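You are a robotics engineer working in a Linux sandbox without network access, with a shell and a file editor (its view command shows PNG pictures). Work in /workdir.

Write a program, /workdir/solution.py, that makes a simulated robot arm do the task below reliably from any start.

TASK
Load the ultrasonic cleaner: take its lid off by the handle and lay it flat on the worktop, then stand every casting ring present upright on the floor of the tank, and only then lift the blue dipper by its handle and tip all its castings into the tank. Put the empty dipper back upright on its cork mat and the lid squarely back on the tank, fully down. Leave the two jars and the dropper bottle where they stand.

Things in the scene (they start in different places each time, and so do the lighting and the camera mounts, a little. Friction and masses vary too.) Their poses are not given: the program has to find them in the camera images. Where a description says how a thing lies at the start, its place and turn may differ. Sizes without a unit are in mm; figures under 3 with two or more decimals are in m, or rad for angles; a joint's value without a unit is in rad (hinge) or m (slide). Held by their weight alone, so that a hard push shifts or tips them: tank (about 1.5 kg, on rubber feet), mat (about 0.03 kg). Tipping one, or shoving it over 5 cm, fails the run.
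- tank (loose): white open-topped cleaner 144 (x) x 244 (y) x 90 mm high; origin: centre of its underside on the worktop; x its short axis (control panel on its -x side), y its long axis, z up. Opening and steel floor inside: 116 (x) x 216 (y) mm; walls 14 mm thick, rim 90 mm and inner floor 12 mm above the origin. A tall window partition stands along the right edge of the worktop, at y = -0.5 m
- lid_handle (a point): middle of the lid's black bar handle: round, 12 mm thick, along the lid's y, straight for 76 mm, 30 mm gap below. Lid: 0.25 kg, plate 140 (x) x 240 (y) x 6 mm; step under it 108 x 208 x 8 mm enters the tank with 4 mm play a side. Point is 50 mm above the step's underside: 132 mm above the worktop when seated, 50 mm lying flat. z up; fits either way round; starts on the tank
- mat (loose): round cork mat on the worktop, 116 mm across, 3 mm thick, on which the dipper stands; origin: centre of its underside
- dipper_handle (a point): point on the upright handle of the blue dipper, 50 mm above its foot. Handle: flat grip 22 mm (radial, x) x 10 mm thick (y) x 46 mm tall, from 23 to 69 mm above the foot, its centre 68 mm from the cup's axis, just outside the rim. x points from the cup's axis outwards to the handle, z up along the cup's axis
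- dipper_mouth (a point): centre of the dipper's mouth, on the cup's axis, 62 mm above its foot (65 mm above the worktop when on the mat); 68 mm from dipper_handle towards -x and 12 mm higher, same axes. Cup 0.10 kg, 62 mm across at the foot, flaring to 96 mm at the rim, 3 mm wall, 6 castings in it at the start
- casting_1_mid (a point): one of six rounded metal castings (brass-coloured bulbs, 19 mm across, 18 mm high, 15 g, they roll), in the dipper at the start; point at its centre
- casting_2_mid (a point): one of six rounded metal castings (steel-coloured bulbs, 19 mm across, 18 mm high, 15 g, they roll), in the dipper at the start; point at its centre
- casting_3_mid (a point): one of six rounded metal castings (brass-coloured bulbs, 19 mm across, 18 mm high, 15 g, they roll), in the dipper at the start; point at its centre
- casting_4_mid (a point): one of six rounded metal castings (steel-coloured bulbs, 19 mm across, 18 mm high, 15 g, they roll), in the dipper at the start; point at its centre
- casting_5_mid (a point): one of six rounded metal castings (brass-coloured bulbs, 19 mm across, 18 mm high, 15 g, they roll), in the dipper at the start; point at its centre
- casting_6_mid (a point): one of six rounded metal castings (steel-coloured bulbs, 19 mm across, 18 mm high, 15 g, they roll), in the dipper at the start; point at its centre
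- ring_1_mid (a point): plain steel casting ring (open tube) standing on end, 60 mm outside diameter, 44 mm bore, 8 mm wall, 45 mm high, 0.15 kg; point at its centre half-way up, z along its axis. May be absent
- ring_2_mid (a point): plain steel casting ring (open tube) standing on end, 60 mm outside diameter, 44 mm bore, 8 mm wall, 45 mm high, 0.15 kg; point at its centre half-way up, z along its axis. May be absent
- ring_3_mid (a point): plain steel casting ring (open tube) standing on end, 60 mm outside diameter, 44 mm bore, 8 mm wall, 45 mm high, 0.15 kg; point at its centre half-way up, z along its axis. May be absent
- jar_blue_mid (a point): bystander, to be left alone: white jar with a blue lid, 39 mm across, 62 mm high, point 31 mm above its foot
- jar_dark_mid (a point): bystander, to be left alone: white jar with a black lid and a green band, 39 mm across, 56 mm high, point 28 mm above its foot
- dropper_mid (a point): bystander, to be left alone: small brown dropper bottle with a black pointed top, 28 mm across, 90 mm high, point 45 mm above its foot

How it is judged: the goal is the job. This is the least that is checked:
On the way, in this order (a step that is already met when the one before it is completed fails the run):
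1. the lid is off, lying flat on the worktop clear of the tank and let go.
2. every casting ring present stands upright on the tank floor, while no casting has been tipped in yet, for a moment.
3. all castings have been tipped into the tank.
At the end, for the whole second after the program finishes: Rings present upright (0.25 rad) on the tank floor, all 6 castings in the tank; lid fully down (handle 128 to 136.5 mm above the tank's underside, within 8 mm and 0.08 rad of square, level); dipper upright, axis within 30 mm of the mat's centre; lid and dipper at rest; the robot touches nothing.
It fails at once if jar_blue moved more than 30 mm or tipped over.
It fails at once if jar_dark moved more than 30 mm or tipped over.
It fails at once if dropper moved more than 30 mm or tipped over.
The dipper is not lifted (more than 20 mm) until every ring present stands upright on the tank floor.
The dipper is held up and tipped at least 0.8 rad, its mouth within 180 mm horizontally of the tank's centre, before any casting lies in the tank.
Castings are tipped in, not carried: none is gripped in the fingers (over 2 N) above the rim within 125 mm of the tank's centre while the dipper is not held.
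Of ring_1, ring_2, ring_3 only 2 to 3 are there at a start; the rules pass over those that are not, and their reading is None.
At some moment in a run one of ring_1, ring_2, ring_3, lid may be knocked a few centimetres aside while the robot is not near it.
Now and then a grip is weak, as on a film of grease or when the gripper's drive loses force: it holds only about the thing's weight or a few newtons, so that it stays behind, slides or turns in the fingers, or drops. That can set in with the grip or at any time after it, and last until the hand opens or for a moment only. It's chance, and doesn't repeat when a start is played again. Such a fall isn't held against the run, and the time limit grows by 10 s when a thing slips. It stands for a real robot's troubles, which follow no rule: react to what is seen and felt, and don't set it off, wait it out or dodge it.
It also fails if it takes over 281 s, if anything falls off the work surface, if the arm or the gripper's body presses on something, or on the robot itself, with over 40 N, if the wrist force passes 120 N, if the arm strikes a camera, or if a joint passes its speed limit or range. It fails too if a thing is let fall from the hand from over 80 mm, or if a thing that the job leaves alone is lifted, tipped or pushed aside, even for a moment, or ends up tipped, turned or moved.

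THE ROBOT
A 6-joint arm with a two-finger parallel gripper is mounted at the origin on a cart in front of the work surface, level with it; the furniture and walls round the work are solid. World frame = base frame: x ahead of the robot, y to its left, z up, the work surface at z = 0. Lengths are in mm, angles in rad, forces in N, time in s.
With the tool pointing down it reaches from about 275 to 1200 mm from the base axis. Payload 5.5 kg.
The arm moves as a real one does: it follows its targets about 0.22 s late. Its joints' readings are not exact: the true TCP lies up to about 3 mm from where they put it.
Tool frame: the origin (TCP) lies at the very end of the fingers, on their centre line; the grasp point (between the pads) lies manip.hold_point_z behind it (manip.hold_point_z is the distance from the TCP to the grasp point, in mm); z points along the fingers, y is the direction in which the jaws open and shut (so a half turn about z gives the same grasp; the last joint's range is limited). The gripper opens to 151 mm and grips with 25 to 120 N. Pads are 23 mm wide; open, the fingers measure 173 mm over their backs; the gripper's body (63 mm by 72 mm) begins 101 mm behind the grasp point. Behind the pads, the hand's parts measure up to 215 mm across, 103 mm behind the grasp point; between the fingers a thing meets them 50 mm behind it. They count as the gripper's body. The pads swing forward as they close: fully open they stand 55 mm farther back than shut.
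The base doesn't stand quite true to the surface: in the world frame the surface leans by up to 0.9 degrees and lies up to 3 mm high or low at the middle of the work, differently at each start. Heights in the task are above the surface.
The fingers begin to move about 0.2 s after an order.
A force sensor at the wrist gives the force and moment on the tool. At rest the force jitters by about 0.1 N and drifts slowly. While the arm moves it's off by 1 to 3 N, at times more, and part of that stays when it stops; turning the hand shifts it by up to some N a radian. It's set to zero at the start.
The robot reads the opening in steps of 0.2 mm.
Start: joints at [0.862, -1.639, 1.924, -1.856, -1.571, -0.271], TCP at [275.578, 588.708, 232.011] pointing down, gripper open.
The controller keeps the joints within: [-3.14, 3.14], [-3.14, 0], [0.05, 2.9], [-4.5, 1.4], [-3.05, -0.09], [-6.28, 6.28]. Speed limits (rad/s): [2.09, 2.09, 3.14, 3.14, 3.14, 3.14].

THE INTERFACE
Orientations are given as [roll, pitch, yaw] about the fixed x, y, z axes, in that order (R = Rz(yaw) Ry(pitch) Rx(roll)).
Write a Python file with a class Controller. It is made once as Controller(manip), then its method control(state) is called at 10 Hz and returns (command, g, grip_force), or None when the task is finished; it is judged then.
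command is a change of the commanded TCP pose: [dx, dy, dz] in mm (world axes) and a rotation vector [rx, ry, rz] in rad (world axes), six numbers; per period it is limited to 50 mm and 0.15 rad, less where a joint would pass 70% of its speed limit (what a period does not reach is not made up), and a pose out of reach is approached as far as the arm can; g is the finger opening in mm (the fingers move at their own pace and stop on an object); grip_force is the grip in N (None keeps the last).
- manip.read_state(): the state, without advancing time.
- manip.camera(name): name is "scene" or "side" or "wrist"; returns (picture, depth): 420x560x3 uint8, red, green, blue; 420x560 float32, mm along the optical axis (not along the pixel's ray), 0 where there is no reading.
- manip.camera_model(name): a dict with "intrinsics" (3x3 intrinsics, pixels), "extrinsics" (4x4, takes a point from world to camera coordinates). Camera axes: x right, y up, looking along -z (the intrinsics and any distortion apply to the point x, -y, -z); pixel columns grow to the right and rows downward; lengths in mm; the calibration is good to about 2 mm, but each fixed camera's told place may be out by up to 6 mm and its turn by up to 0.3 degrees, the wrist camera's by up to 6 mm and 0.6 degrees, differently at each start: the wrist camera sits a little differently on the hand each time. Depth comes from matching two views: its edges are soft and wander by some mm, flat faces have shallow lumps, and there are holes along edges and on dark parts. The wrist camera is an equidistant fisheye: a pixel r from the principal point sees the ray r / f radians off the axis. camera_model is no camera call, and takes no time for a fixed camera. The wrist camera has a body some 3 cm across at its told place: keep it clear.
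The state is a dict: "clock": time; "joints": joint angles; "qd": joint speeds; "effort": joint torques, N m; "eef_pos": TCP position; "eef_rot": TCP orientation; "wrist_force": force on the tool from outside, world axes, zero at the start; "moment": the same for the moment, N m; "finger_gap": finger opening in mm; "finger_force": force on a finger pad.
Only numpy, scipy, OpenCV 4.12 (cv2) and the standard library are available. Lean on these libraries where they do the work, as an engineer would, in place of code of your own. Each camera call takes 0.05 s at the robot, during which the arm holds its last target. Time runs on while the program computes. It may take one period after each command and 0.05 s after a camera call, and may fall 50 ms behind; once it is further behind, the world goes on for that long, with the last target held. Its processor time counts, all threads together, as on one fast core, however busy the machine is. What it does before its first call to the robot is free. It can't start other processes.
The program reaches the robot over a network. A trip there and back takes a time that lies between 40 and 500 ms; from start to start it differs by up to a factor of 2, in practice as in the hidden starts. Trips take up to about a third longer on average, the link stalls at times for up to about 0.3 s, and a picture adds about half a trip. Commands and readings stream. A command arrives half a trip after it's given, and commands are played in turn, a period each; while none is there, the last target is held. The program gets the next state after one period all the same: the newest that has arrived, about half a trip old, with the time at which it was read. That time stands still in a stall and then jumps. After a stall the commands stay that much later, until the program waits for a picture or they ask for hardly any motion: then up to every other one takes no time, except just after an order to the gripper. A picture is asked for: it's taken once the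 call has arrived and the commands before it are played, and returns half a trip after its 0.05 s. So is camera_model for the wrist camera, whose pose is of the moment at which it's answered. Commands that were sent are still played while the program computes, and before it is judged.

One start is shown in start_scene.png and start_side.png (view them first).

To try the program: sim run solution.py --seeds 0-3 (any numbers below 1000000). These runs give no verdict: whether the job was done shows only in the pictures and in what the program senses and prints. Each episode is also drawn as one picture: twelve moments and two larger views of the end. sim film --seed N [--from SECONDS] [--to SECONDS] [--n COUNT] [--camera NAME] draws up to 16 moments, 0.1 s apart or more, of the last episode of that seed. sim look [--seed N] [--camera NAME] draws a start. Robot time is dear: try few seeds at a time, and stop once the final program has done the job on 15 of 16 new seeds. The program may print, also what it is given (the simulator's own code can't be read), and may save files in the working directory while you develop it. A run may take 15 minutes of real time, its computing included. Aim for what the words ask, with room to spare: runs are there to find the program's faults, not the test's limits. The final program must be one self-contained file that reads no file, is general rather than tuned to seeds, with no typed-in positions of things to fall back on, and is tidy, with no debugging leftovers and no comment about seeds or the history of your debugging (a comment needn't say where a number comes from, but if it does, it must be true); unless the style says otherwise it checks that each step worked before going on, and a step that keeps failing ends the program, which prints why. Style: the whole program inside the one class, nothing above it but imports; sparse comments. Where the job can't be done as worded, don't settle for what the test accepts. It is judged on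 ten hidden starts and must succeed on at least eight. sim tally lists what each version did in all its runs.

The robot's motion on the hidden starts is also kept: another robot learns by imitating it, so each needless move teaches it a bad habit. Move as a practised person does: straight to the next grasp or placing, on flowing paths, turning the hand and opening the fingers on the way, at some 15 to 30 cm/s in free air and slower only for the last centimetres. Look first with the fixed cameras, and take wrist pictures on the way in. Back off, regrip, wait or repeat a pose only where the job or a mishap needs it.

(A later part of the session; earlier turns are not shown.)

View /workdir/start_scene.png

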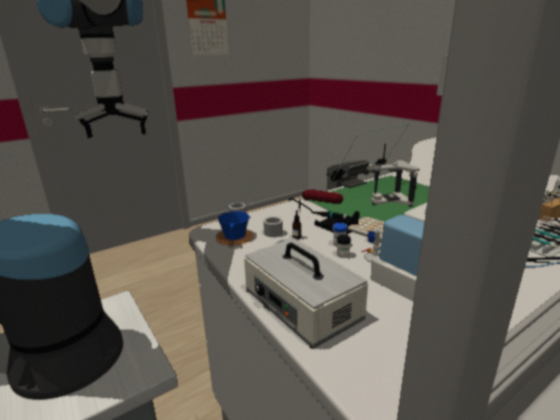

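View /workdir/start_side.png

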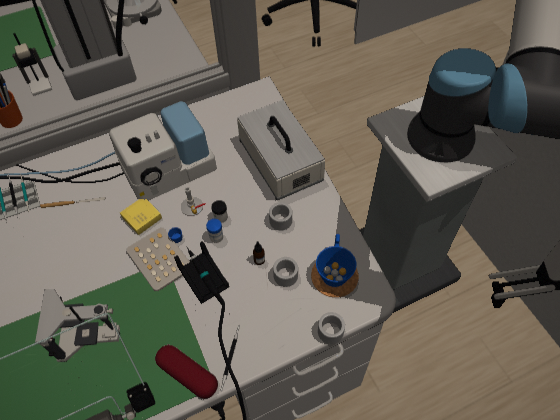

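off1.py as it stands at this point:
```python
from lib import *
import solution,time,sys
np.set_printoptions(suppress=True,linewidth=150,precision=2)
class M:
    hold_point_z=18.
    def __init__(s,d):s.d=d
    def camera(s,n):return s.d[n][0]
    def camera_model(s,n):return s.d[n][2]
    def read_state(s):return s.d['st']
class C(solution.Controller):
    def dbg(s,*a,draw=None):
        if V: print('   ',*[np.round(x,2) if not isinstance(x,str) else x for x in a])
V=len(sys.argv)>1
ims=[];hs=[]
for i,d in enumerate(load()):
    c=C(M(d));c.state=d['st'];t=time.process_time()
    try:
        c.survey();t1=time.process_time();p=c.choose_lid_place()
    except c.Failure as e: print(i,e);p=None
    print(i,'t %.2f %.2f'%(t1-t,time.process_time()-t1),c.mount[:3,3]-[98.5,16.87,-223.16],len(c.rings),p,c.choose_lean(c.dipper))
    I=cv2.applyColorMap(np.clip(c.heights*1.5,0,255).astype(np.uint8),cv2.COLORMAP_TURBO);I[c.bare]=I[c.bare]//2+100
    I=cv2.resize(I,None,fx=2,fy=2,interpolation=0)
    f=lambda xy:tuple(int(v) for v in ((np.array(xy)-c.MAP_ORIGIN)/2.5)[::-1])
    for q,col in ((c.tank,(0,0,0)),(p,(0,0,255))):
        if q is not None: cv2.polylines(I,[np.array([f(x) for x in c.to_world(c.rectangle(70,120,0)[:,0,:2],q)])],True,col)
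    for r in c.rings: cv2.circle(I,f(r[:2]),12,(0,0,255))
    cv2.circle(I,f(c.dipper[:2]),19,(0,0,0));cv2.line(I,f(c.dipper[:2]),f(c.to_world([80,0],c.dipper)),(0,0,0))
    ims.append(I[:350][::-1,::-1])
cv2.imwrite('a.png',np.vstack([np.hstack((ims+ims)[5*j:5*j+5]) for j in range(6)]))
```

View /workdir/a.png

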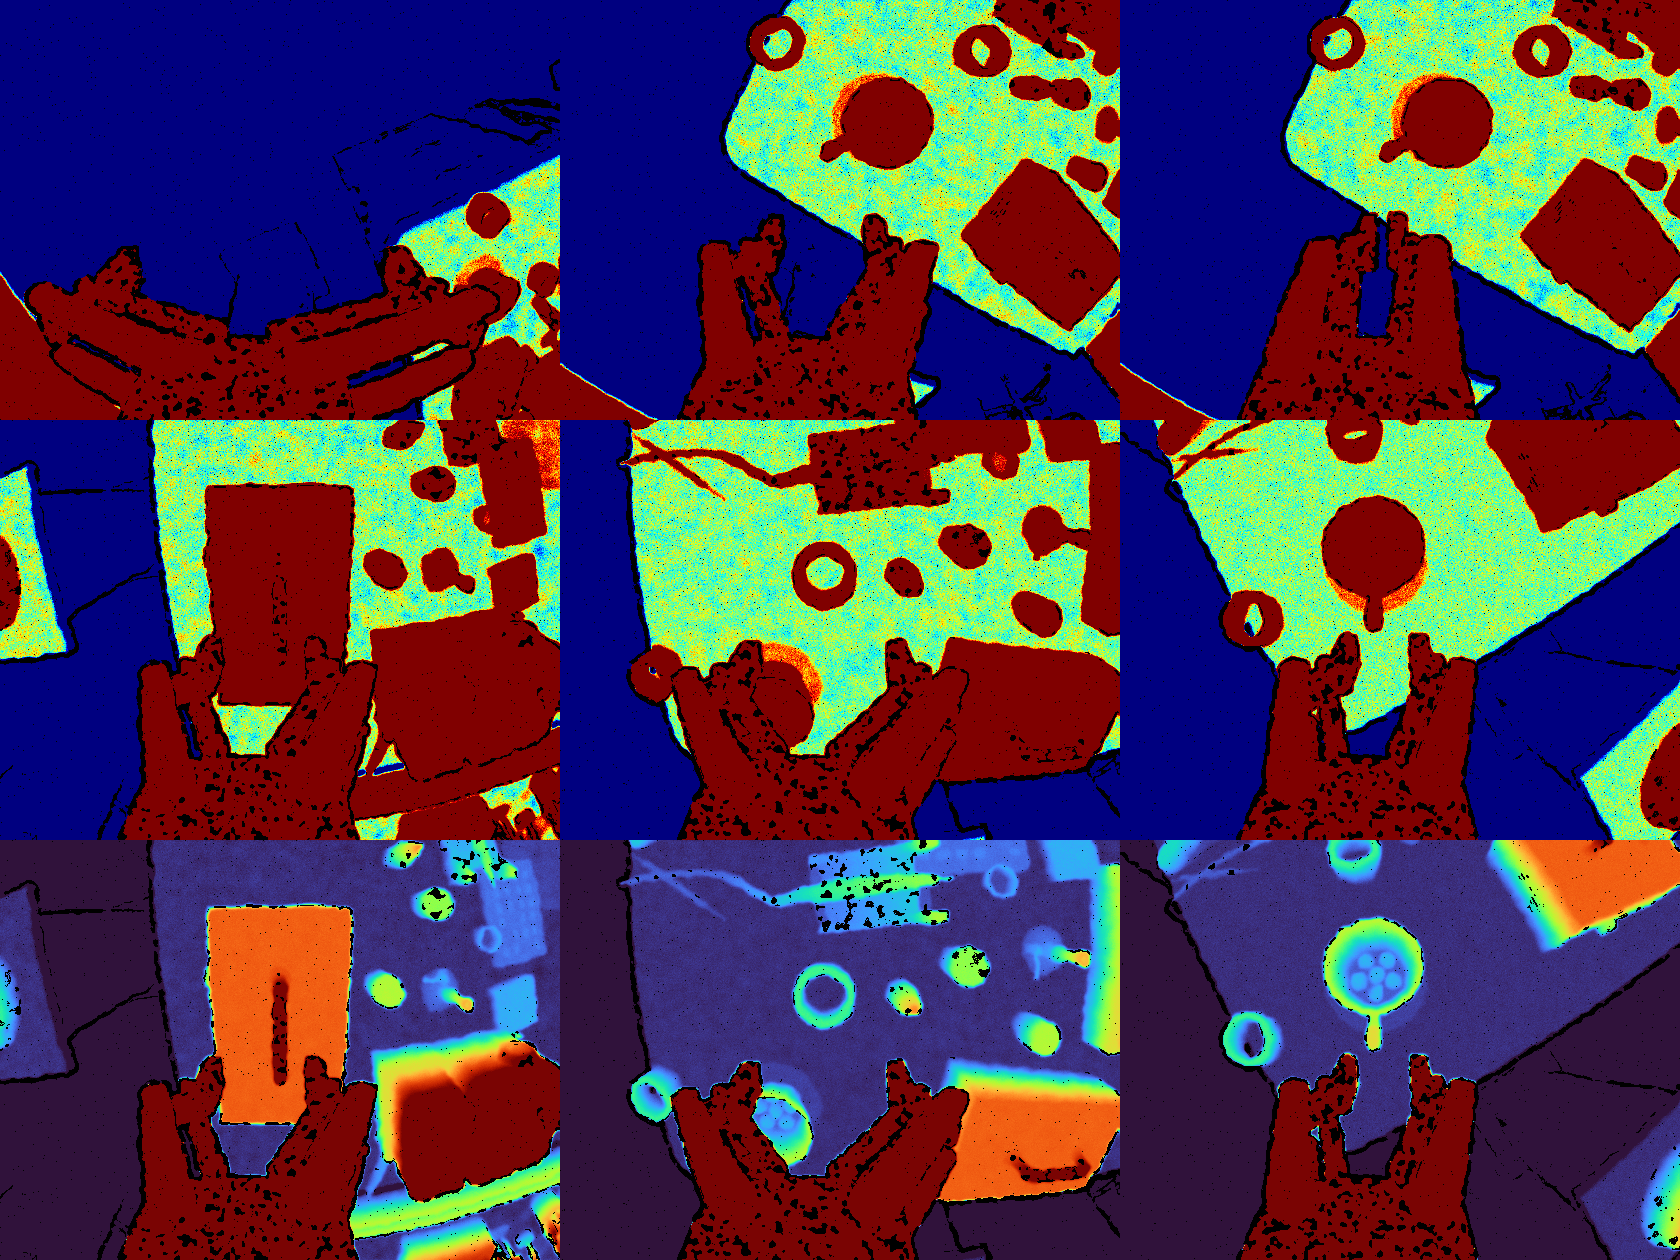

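```bash
cd /workdir; python3 - <<'E'
s=open('solution.py').read()
s=s.replace("""            view.z = plane[2] if camera.fisheye else 0.0
""","""            view.z = plane[2] if camera.fisheye else 0.0
            table = (seen & (np.abs(view.cloud[..., 2]) < 5))[::4, ::4]
            if table.sum() > 100:
                white = np.median(rgb[::4, ::4][table], axis=0)
                view.rgb = cv2.transform(rgb, np.diag(white.mean() / white))
""")
s=s.replace("(rgb[..., 2] > 1.45 * rgb[..., 0] + 8) & (rgb[..., 2] > 1.2 * rgb[..., 1])","(rgb[..., 2] > 1.25 * rgb[..., 0] + 6) & (rgb[..., 2] > 1.12 * rgb[..., 1])")
s=s.replace("if misfit < 7 and tint","if misfit < 9.5 and tint")
open('solution.py','w').write(s)
s=open('off1.py').read()
s=s.replace("if not isinstance(x,str) else","if not isinstance(x,str) and x is not None else")
open('off1.py','w').write(s)
E
export OMP_NUM_THREADS=1 OPENBLAS_NUM_THREADS=1; python3 off1.py v > log; grep -v '^  ' log; grep dipper log | awk '{printf $2" "}'; echo; grep tank log | awk '{printf $2" "}'; echo; grep 'ring?' log | awk '$(NF-1)<0.3 && $2<12{print $2}' | sort -n | tr '\n' ' '
```

View /workdir/a.png

```text
0 there is no room for the lid on the worktop
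0 t 1.58 0.07 [ 2.25 -3.11  0.85] 2 None 0.42
1 t 1.11 0.06 [ 1.34  4.09 -0.01] 3 [ 457.5  -262.5     0.      0.11] 0.34
2 there is no room for the lid on the worktop
2 t 1.06 0.06 [ 3.84 -0.69 -1.41] 2 None 0.42
3 t 1.49 0.08 [-1.72 -0.95  1.12] 3 [ 462.5  -317.5     0.     -1.61] 0.26
4 there is no room for the lid on the worktop
4 t 1.20 0.05 [-2.   -0.07 -6.12] 2 None 0.42
5 there is no room for the lid on the worktop
5 t 1.30 0.08 [-4.84 -1.91 -4.08] 3 None 0.34
6 there is no room for the lid on the worktop
6 t 1.21 0.06 [-1.15 -2.33  3.1 ] 3 None 0.42
7 t 1.41 0.09 [-1.38  2.28 -0.12] 3 [ 437.5  -272.5     0.     -0.06] 0.34
8 there is no room for the lid on the worktop
8 t 1.19 0.06 [0.41 2.49 0.29] 2 None 0.42
9 t 1.13 0.07 [-0.2  -2.29  1.09] 3 [ 477.5  -287.5     0.      0.09] 0.26
10 there is no room for the lid on the worktop
10 t 1.06 0.05 [ 3.07  3.42 -3.55] 3 None 0.34
11 t 1.29 0.08 [ 4.03 -0.74 -2.77] 2 [512.5  142.5    0.    -1.67] 0.34
12 t 1.41 0.06 [-3.23 -0.56  2.39] 3 [ 437.5  -247.5     0.     -0.06] 0.26
13 there is no room for the lid on the worktop
13 t 1.30 0.09 [-0.08 -2.66  2.14] 2 None 0.42
14 there is no room for the lid on the worktop
14 t 1.35 0.07 [ 2.16 -2.23  0.47] 3 None 0.26
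15 there is no room for the lid on the worktop
15 t 1.26 0.06 [-2.95  4.81  1.92] 3 None 0.42
16 there is no room for the lid on the worktop
16 t 1.06 0.07 [2.   1.18 2.34] 2 None 0.42
17 there is no room for the lid on the worktop
17 t 1.02 0.06 [-4.57  1.17  2.36] 2 None 0.42
18 there is no room for the lid on the worktop
18 t 1.17 0.08 [ 2.49 -1.41  3.47] 2 None 0.42
19 t 1.45 0.09 [ 1.6   2.51 -0.34] 2 [ 467.5  -272.5     0.     -1.66] 0.34
20 t 1.27 0.06 [-1.93 -0.75  0.85] 2 [ 467.5  -267.5     0.     -1.59] 0.34
21 t 1.23 0.06 [-2.78  0.68  0.35] 2 [ 442.5  -252.5     0.     -0.09] 0.26
22 t 1.02 0.08 [ 2.06 -0.17 -2.45] 3 [ 502.5  -267.5     0.      0.02] 0.26
23 there is no room for the lid on the worktop
23 t 1.12 0.05 [-0.34 -0.55  3.59] 2 None 0.42
24 t 1.44 0.08 [-4.93  4.22 -3.35] 3 [ 482.5  -297.5     0.      0.01] 0.34
25 there is no room for the lid on the worktop
25 t 1.46 0.08 [2.51 3.21 0.16] 3 None 0.26
26 t 1.49 0.08 [ 3.48 -0.03  0.67] 3 [ 447.5  -212.5     0.      0.04] 0.42
27 t 1.37 0.06 [-0.36 -2.81 -2.89] 2 [ 447.5  -292.5     0.     -0.04] 0.42
7.59 8.13 6.4 8.54 9.48 8.91 8.57 7.95 7.87 9.65 8.11 6.94 6.81 9.88 7.52 10.15 6.72 6.8 8.01 7.86 9.73 8.36 9.01 8.07 7.47 8.2 8.08 7.25 
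8.33 9.17 10.52 8.43 8.62 8.72 11.01 10.25 7.51 7.94 7.93 10.88 12.37 7.72 7.82 7.99 7.88 7.81 7.4 8.66 8.07 9.39 9.66 7.49 7.64 7.26 9.84 9.35 
3.72 3.84 4.13 4.36 4.4 4.44 4.46 4.47 4.48 4.55 4.72 4.75 4.79 4.89 4.91 4.99 4.99 5.12 5.16 5.17 5.21 5.23 5.24 5.24 5.26 5.26 5.28 5.3 5.31 5.37 5.4 5.42 5.44 5.47 5.48 5.49 5.5 5.53 5.54 5.58 5.63 5.69 5.74 5.76 5.79 5.86 5.91 5.99 6.01 6.07 6.15 6.27 6.32 6.39 6.4 6.52 6.53 6.66 6.72 6.8 6.86 6.91 7.0 7.01 7.25 7.28 7.41 7.65 7.97 9.04 9.59 10.4 10.65 11.1 11.21 11.35 11.37 11.65 11.76 11.8
```

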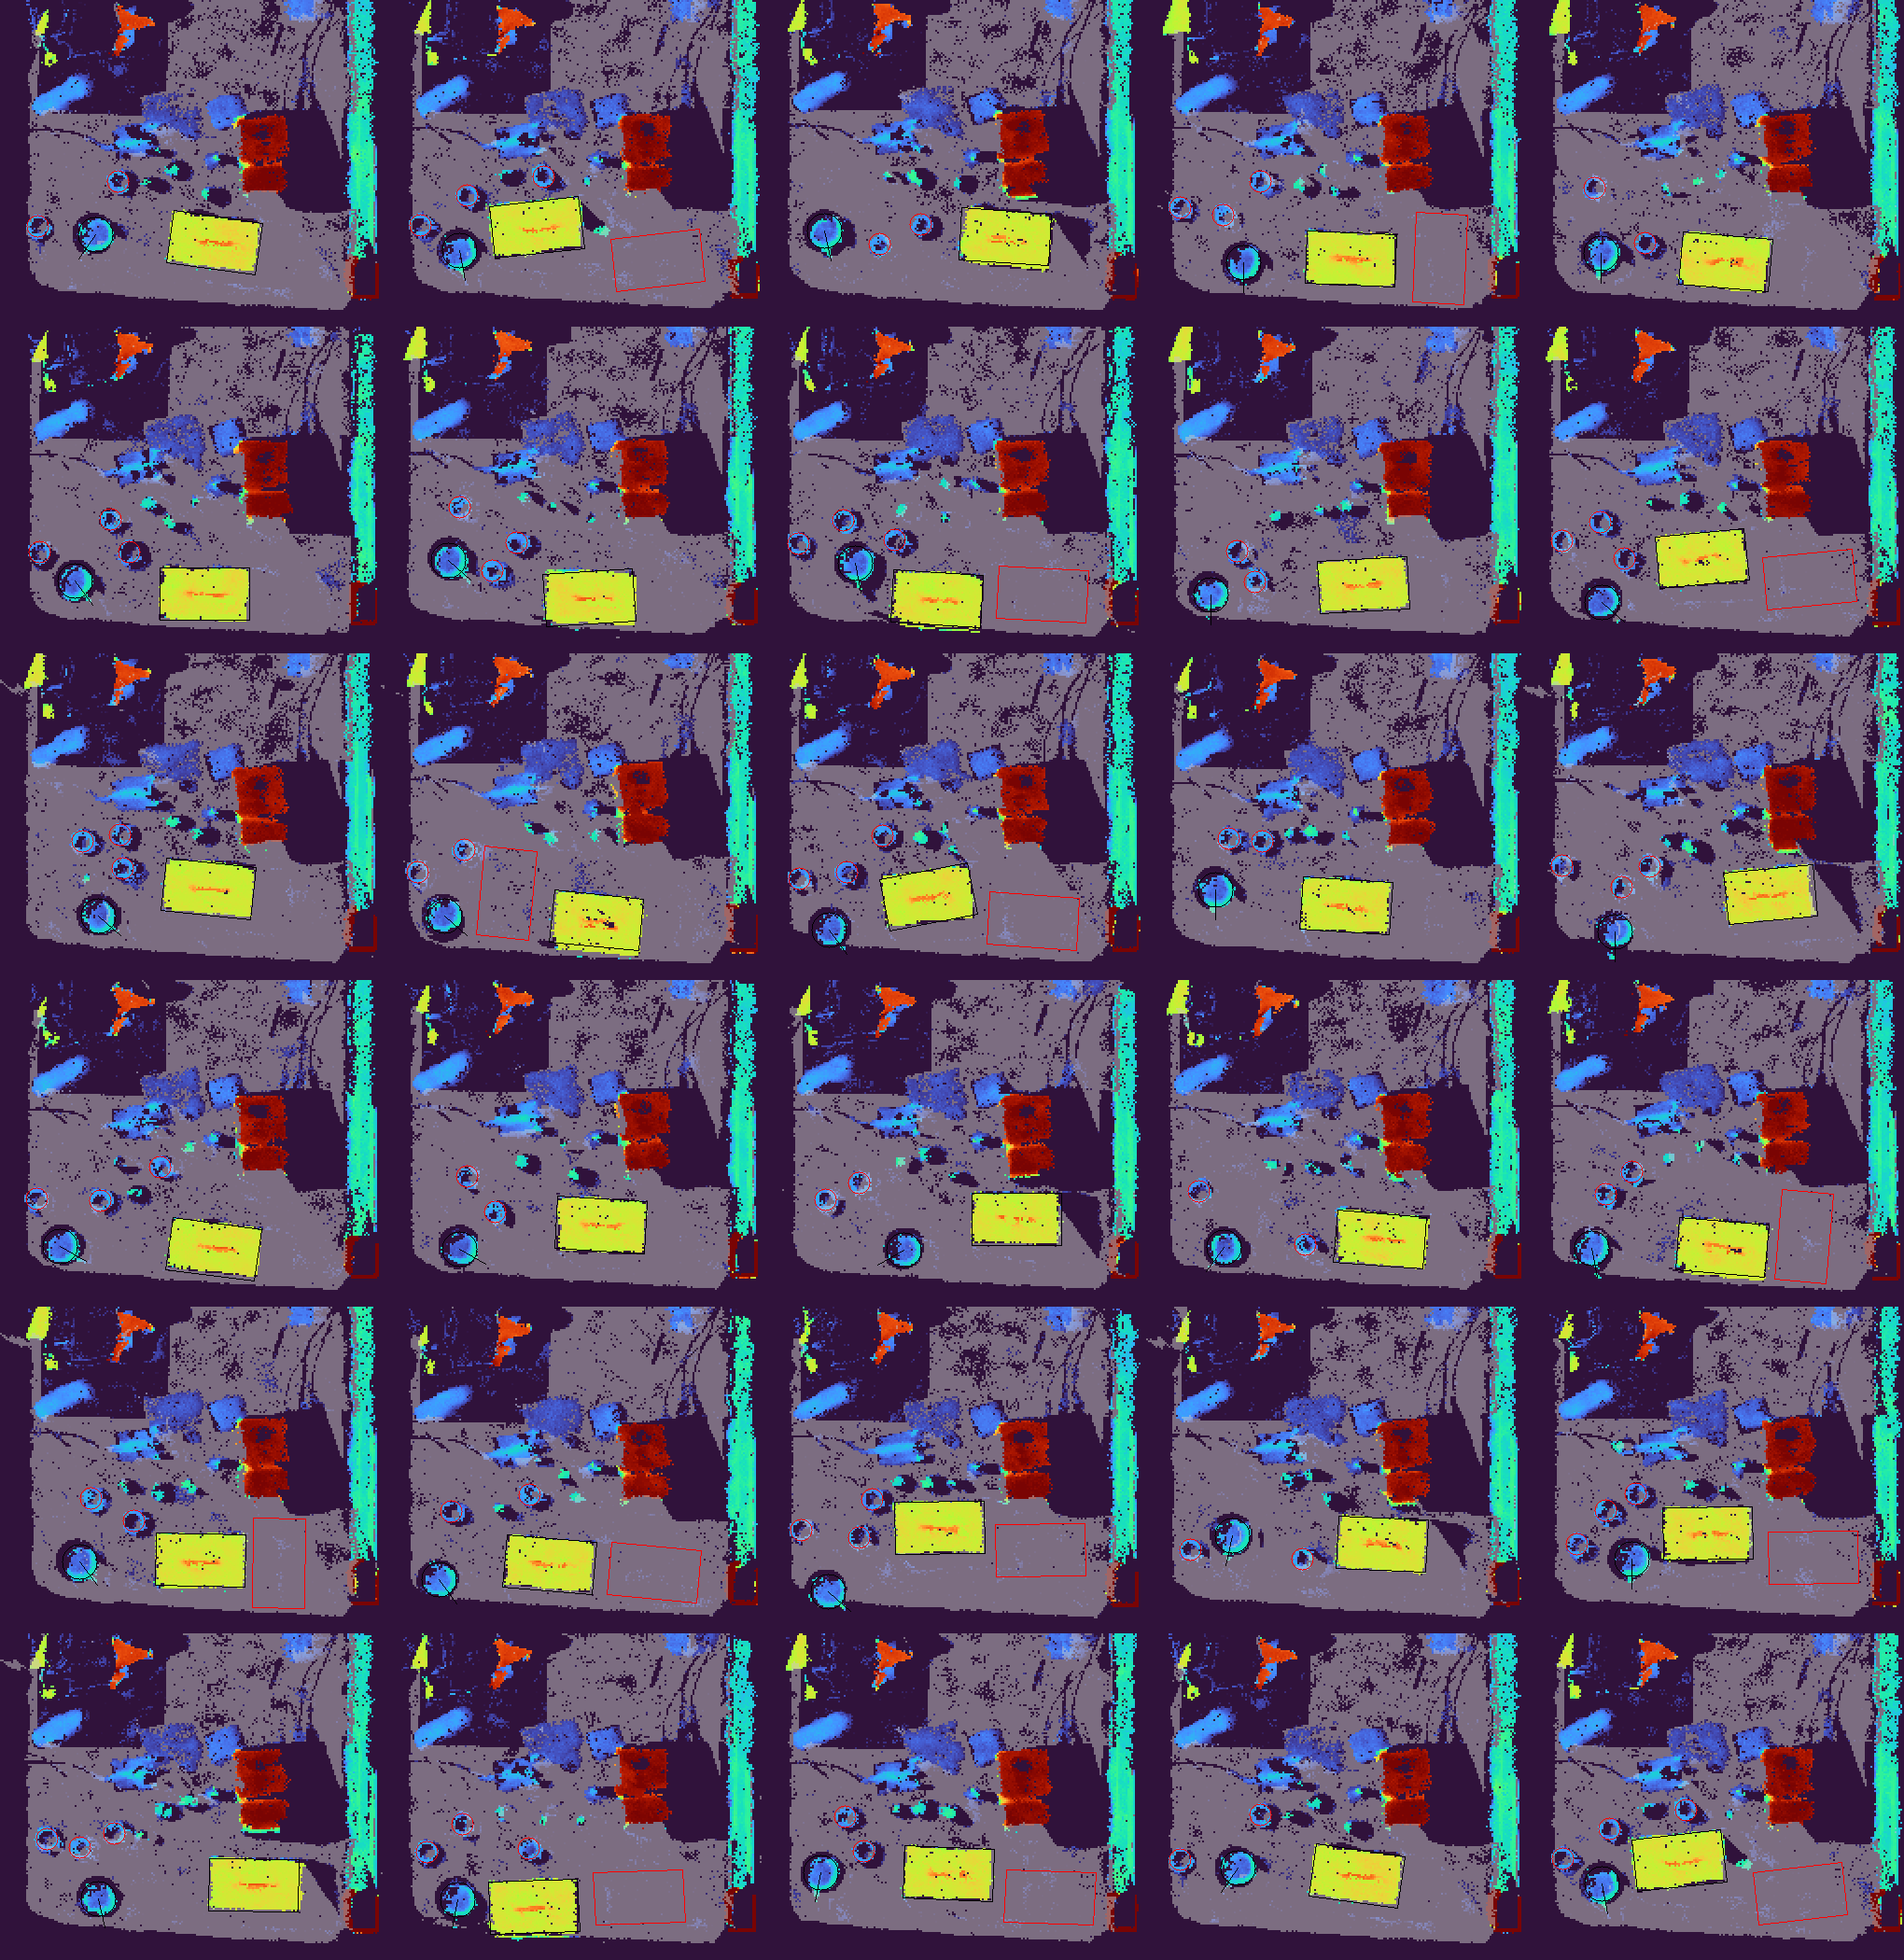

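```bash
cd /workdir; python3 - <<'E'
s=open('solution.py').read()
s=s.replace("""        table = seen & (np.abs(height) < 7)
""","""        height = cv2.medianBlur(np.where(seen, height, np.float32(99)), 3)
        lumps = 4 + 2 * (np.linalg.norm(self.cells - view.eye[:2, 3], axis=2) ** 2 + view.eye[2, 3] ** 2) / 1e6
        table = (height < lumps) & (height > -1.6 * lumps)
""")
s=s.replace("kernel) < 8 * depth","kernel) < 14 * depth")
s=s.replace("""        heights = cv2.dilate(self.heights, cv2""","""        # Depth reads slim things too low, so whatever stands up counts as tall as the dropper.
        heights = np.where(self.heights > 24, np.maximum(self.heights, 90), self.heights)
        heights = cv2.dilate(heights, cv2""")
s=s.replace("""        height = np.clip(height - guess[2], 0, size[2] + 15)
""","""        seen &= height > -15
        height = np.clip(height - guess[2], 0, size[2] + 15)
""")
s=s.replace("""            tint = np.median(np.ptp(rgb, axis=1) / (rgb.mean(1) + 1))
            self.dbg('ring?', misfit, ring, tint, np.median(rgb))
            if misfit < 9.5 and tint < 0.3:""","""            steel = np.mean((np.ptp(rgb, axis=1) < 0.25 * rgb.mean(1)) & (rgb.mean(1) > 0.55 * view.white))
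            self.dbg('ring?', misfit, ring, steel, self.bare[self.disc(ring, 75)].mean())
            if misfit < 10 and steel > 0.85:""")
s=s.replace("""                view.rgb = cv2.transform(rgb, np.diag(white.mean() / white))
""","""                view.rgb, view.white = cv2.transform(rgb, np.diag(white.mean() / white)), white.mean()
""")
s=s.replace("eye=eye, z=0.0,","eye=eye, z=0.0, white=128.0,")
open('solution.py','w').write(s)
E
export OMP_NUM_THREADS=1 OPENBLAS_NUM_THREADS=1; python3 off1.py v > log; grep -v '^  ' log;  grep 'ring?' log | awk '$(NF-1)>0.6 && $2<12.5{print $2,$(NF-1),$NF}' | sort -n | tr '\n' ','
```

View /workdir/a.png

```text
0 t 2.13 0.08 [ 2.25 -3.11  0.85] 2 [1062.5  -132.5     0.     -1.71] 0.42
1 t 1.72 0.07 [ 1.34  4.09 -0.01] 3 [ 457.5  -267.5     0.      0.11] 0.34
2 t 1.83 0.10 [ 3.84 -0.69 -1.41] 2 [1082.5  -122.5     0.      0.98] 0.42
3 t 1.56 0.09 [-1.72 -0.95  1.12] 3 [ 467.5  -292.5     0.     -1.57] 0.26
4 t 1.82 0.08 [-2.   -0.07 -6.12] 2 [ 467.5  -332.5     0.     -0.09] 0.42
5 t 1.75 0.08 [-4.84 -1.91 -4.08] 3 [ 467.5  -282.5     0.     -1.57] 0.34
6 t 1.36 0.07 [-1.15 -2.33  3.1 ] 2 [1067.5  -137.5     0.      1.38] 0.42
7 t 1.26 0.08 [-1.38  2.28 -0.12] 3 [ 432.5  -272.5     0.     -0.06] 0.34
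8 t 1.69 0.08 [0.41 2.49 0.29] 2 [1077.5 -132.5    0.     1.1] 0.42
9 t 1.53 0.08 [-0.2  -2.29  1.09] 3 [ 487.5  -287.5     0.      0.09] 0.26
10 t 1.44 0.06 [ 3.07  3.42 -3.55] 3 [1062.5  -132.5     0.     -1.67] 0.34
11 t 1.31 0.07 [ 4.03 -0.74 -2.77] 2 [507.5  142.5    0.    -1.63] 0.34
12 t 1.49 0.06 [-3.23 -0.56  2.39] 3 [ 467.5 -262.5    0.     0.2] 0.26
13 t 1.34 0.07 [-0.08 -2.66  2.14] 2 [ 477.5  -337.5     0.     -0.07] 0.42
14 t 1.35 0.08 [ 2.16 -2.23  0.47] 3 [1082.5  -137.5     0.      1.14] 0.26
15 t 1.40 0.08 [-2.95  4.81  1.92] 3 [1067.5  -122.5     0.      0.92] 0.42
16 t 1.41 0.07 [2.   1.18 2.34] 2 [1062.5  -132.5     0.     -1.63] 0.42
17 t 1.33 0.07 [-4.57  1.17  2.36] 2 [1052.5  -157.5     0.     -1.57] 0.42
18 t 1.21 0.06 [ 2.49 -1.41  3.47] 2 [1072.5  -122.5     0.      0.97] 0.42
19 t 1.02 0.07 [ 1.6   2.51 -0.34] 2 [ 467.5  -322.5     0.     -0.09] 0.34
20 t 1.19 0.06 [-1.93 -0.75  0.85] 2 [ 467.5  -327.5     0.     -0.02] 0.34
21 t 1.10 0.06 [-2.78  0.68  0.35] 2 [ 457.5  -257.5     0.     -0.09] 0.26
22 t 1.05 0.06 [ 2.06 -0.17 -2.45] 3 [ 487.5  -282.5     0.      0.02] 0.26
23 t 1.12 0.06 [-0.34 -0.55  3.59] 2 [1062.5  -132.5     0.     -1.62] 0.42
24 t 1.06 0.08 [-4.93  4.22 -3.35] 3 [ 482.5  -297.5     0.      0.01] 0.34
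25 t 1.31 0.06 [2.51 3.21 0.16] 3 [1067.5  -147.5     0.      1.29] 0.26
26 t 1.18 0.10 [ 3.48 -0.03  0.67] 3 [ 442.5  -212.5     0.      0.04] 0.42
27 t 1.39 0.06 [-0.36 -2.81 -2.89] 2 [ 477.5  -302.5     0.     -0.04] 0.42
3.72 1.0 0.85,3.84 1.0 0.8,4.13 1.0 0.76,4.36 1.0 0.61,4.4 0.96 0.7,4.44 1.0 0.77,4.46 1.0 0.7,4.47 1.0 0.72,4.48 1.0 0.84,4.55 1.0 0.91,4.71 1.0 0.91,4.75 0.92 0.71,4.79 1.0 0.67,4.87 1.0 0.53,4.9 1.0 0.58,4.98 1.0 0.62,4.99 0.92 0.59,5.12 1.0 0.73,5.16 1.0 0.65,5.17 1.0 0.81,5.21 1.0 0.86,5.22 1.0 0.61,5.23 1.0 0.69,5.24 1.0 0.69,5.26 1.0 0.59,5.26 1.0 0.73,5.28 1.0 0.53,5.28 1.0 0.72,5.3 1.0 0.91,5.33 1.0 0.47,5.37 1.0 0.9,5.38 1.0 0.46,5.4 1.0 0.77,5.44 1.0 0.77,5.48 1.0 0.76,5.49 1.0 0.88,5.5 1.0 0.67,5.53 1.0 0.71,5.54 1.0 0.76,5.58 1.0 0.9,5.63 1.0 0.62,5.69 1.0 0.75,5.74 1.0 0.87,5.75 1.0 0.47,5.79 1.0 0.75,5.86 1.0 0.77,5.91 1.0 0.76,5.97 1.0 0.55,6.0 0.83 0.69,6.07 1.0 0.89,6.15 1.0 0.83,6.26 1.0 0.62,6.32 1.0 0.65,6.38 1.0 0.77,6.4 1.0 0.77,6.52 1.0 0.66,6.52 1.0 0.71,6.66 0.96 0.76,6.73 1.0 0.66,6.8 1.0 0.81,6.86 1.0 0.65,6.91 1.0 0.87,7.0 1.0 0.72,7.01 1.0 0.77,7.25 1.0 0.75,7.28 0.96 0.84,7.41 1.0 0.79,7.65 1.0 0.77,7.97 1.0 0.52,9.04 1.0 0.81,11.65 0.79 0.27,11.76 0.75 0.26,12.42 0.67 0.5,
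```

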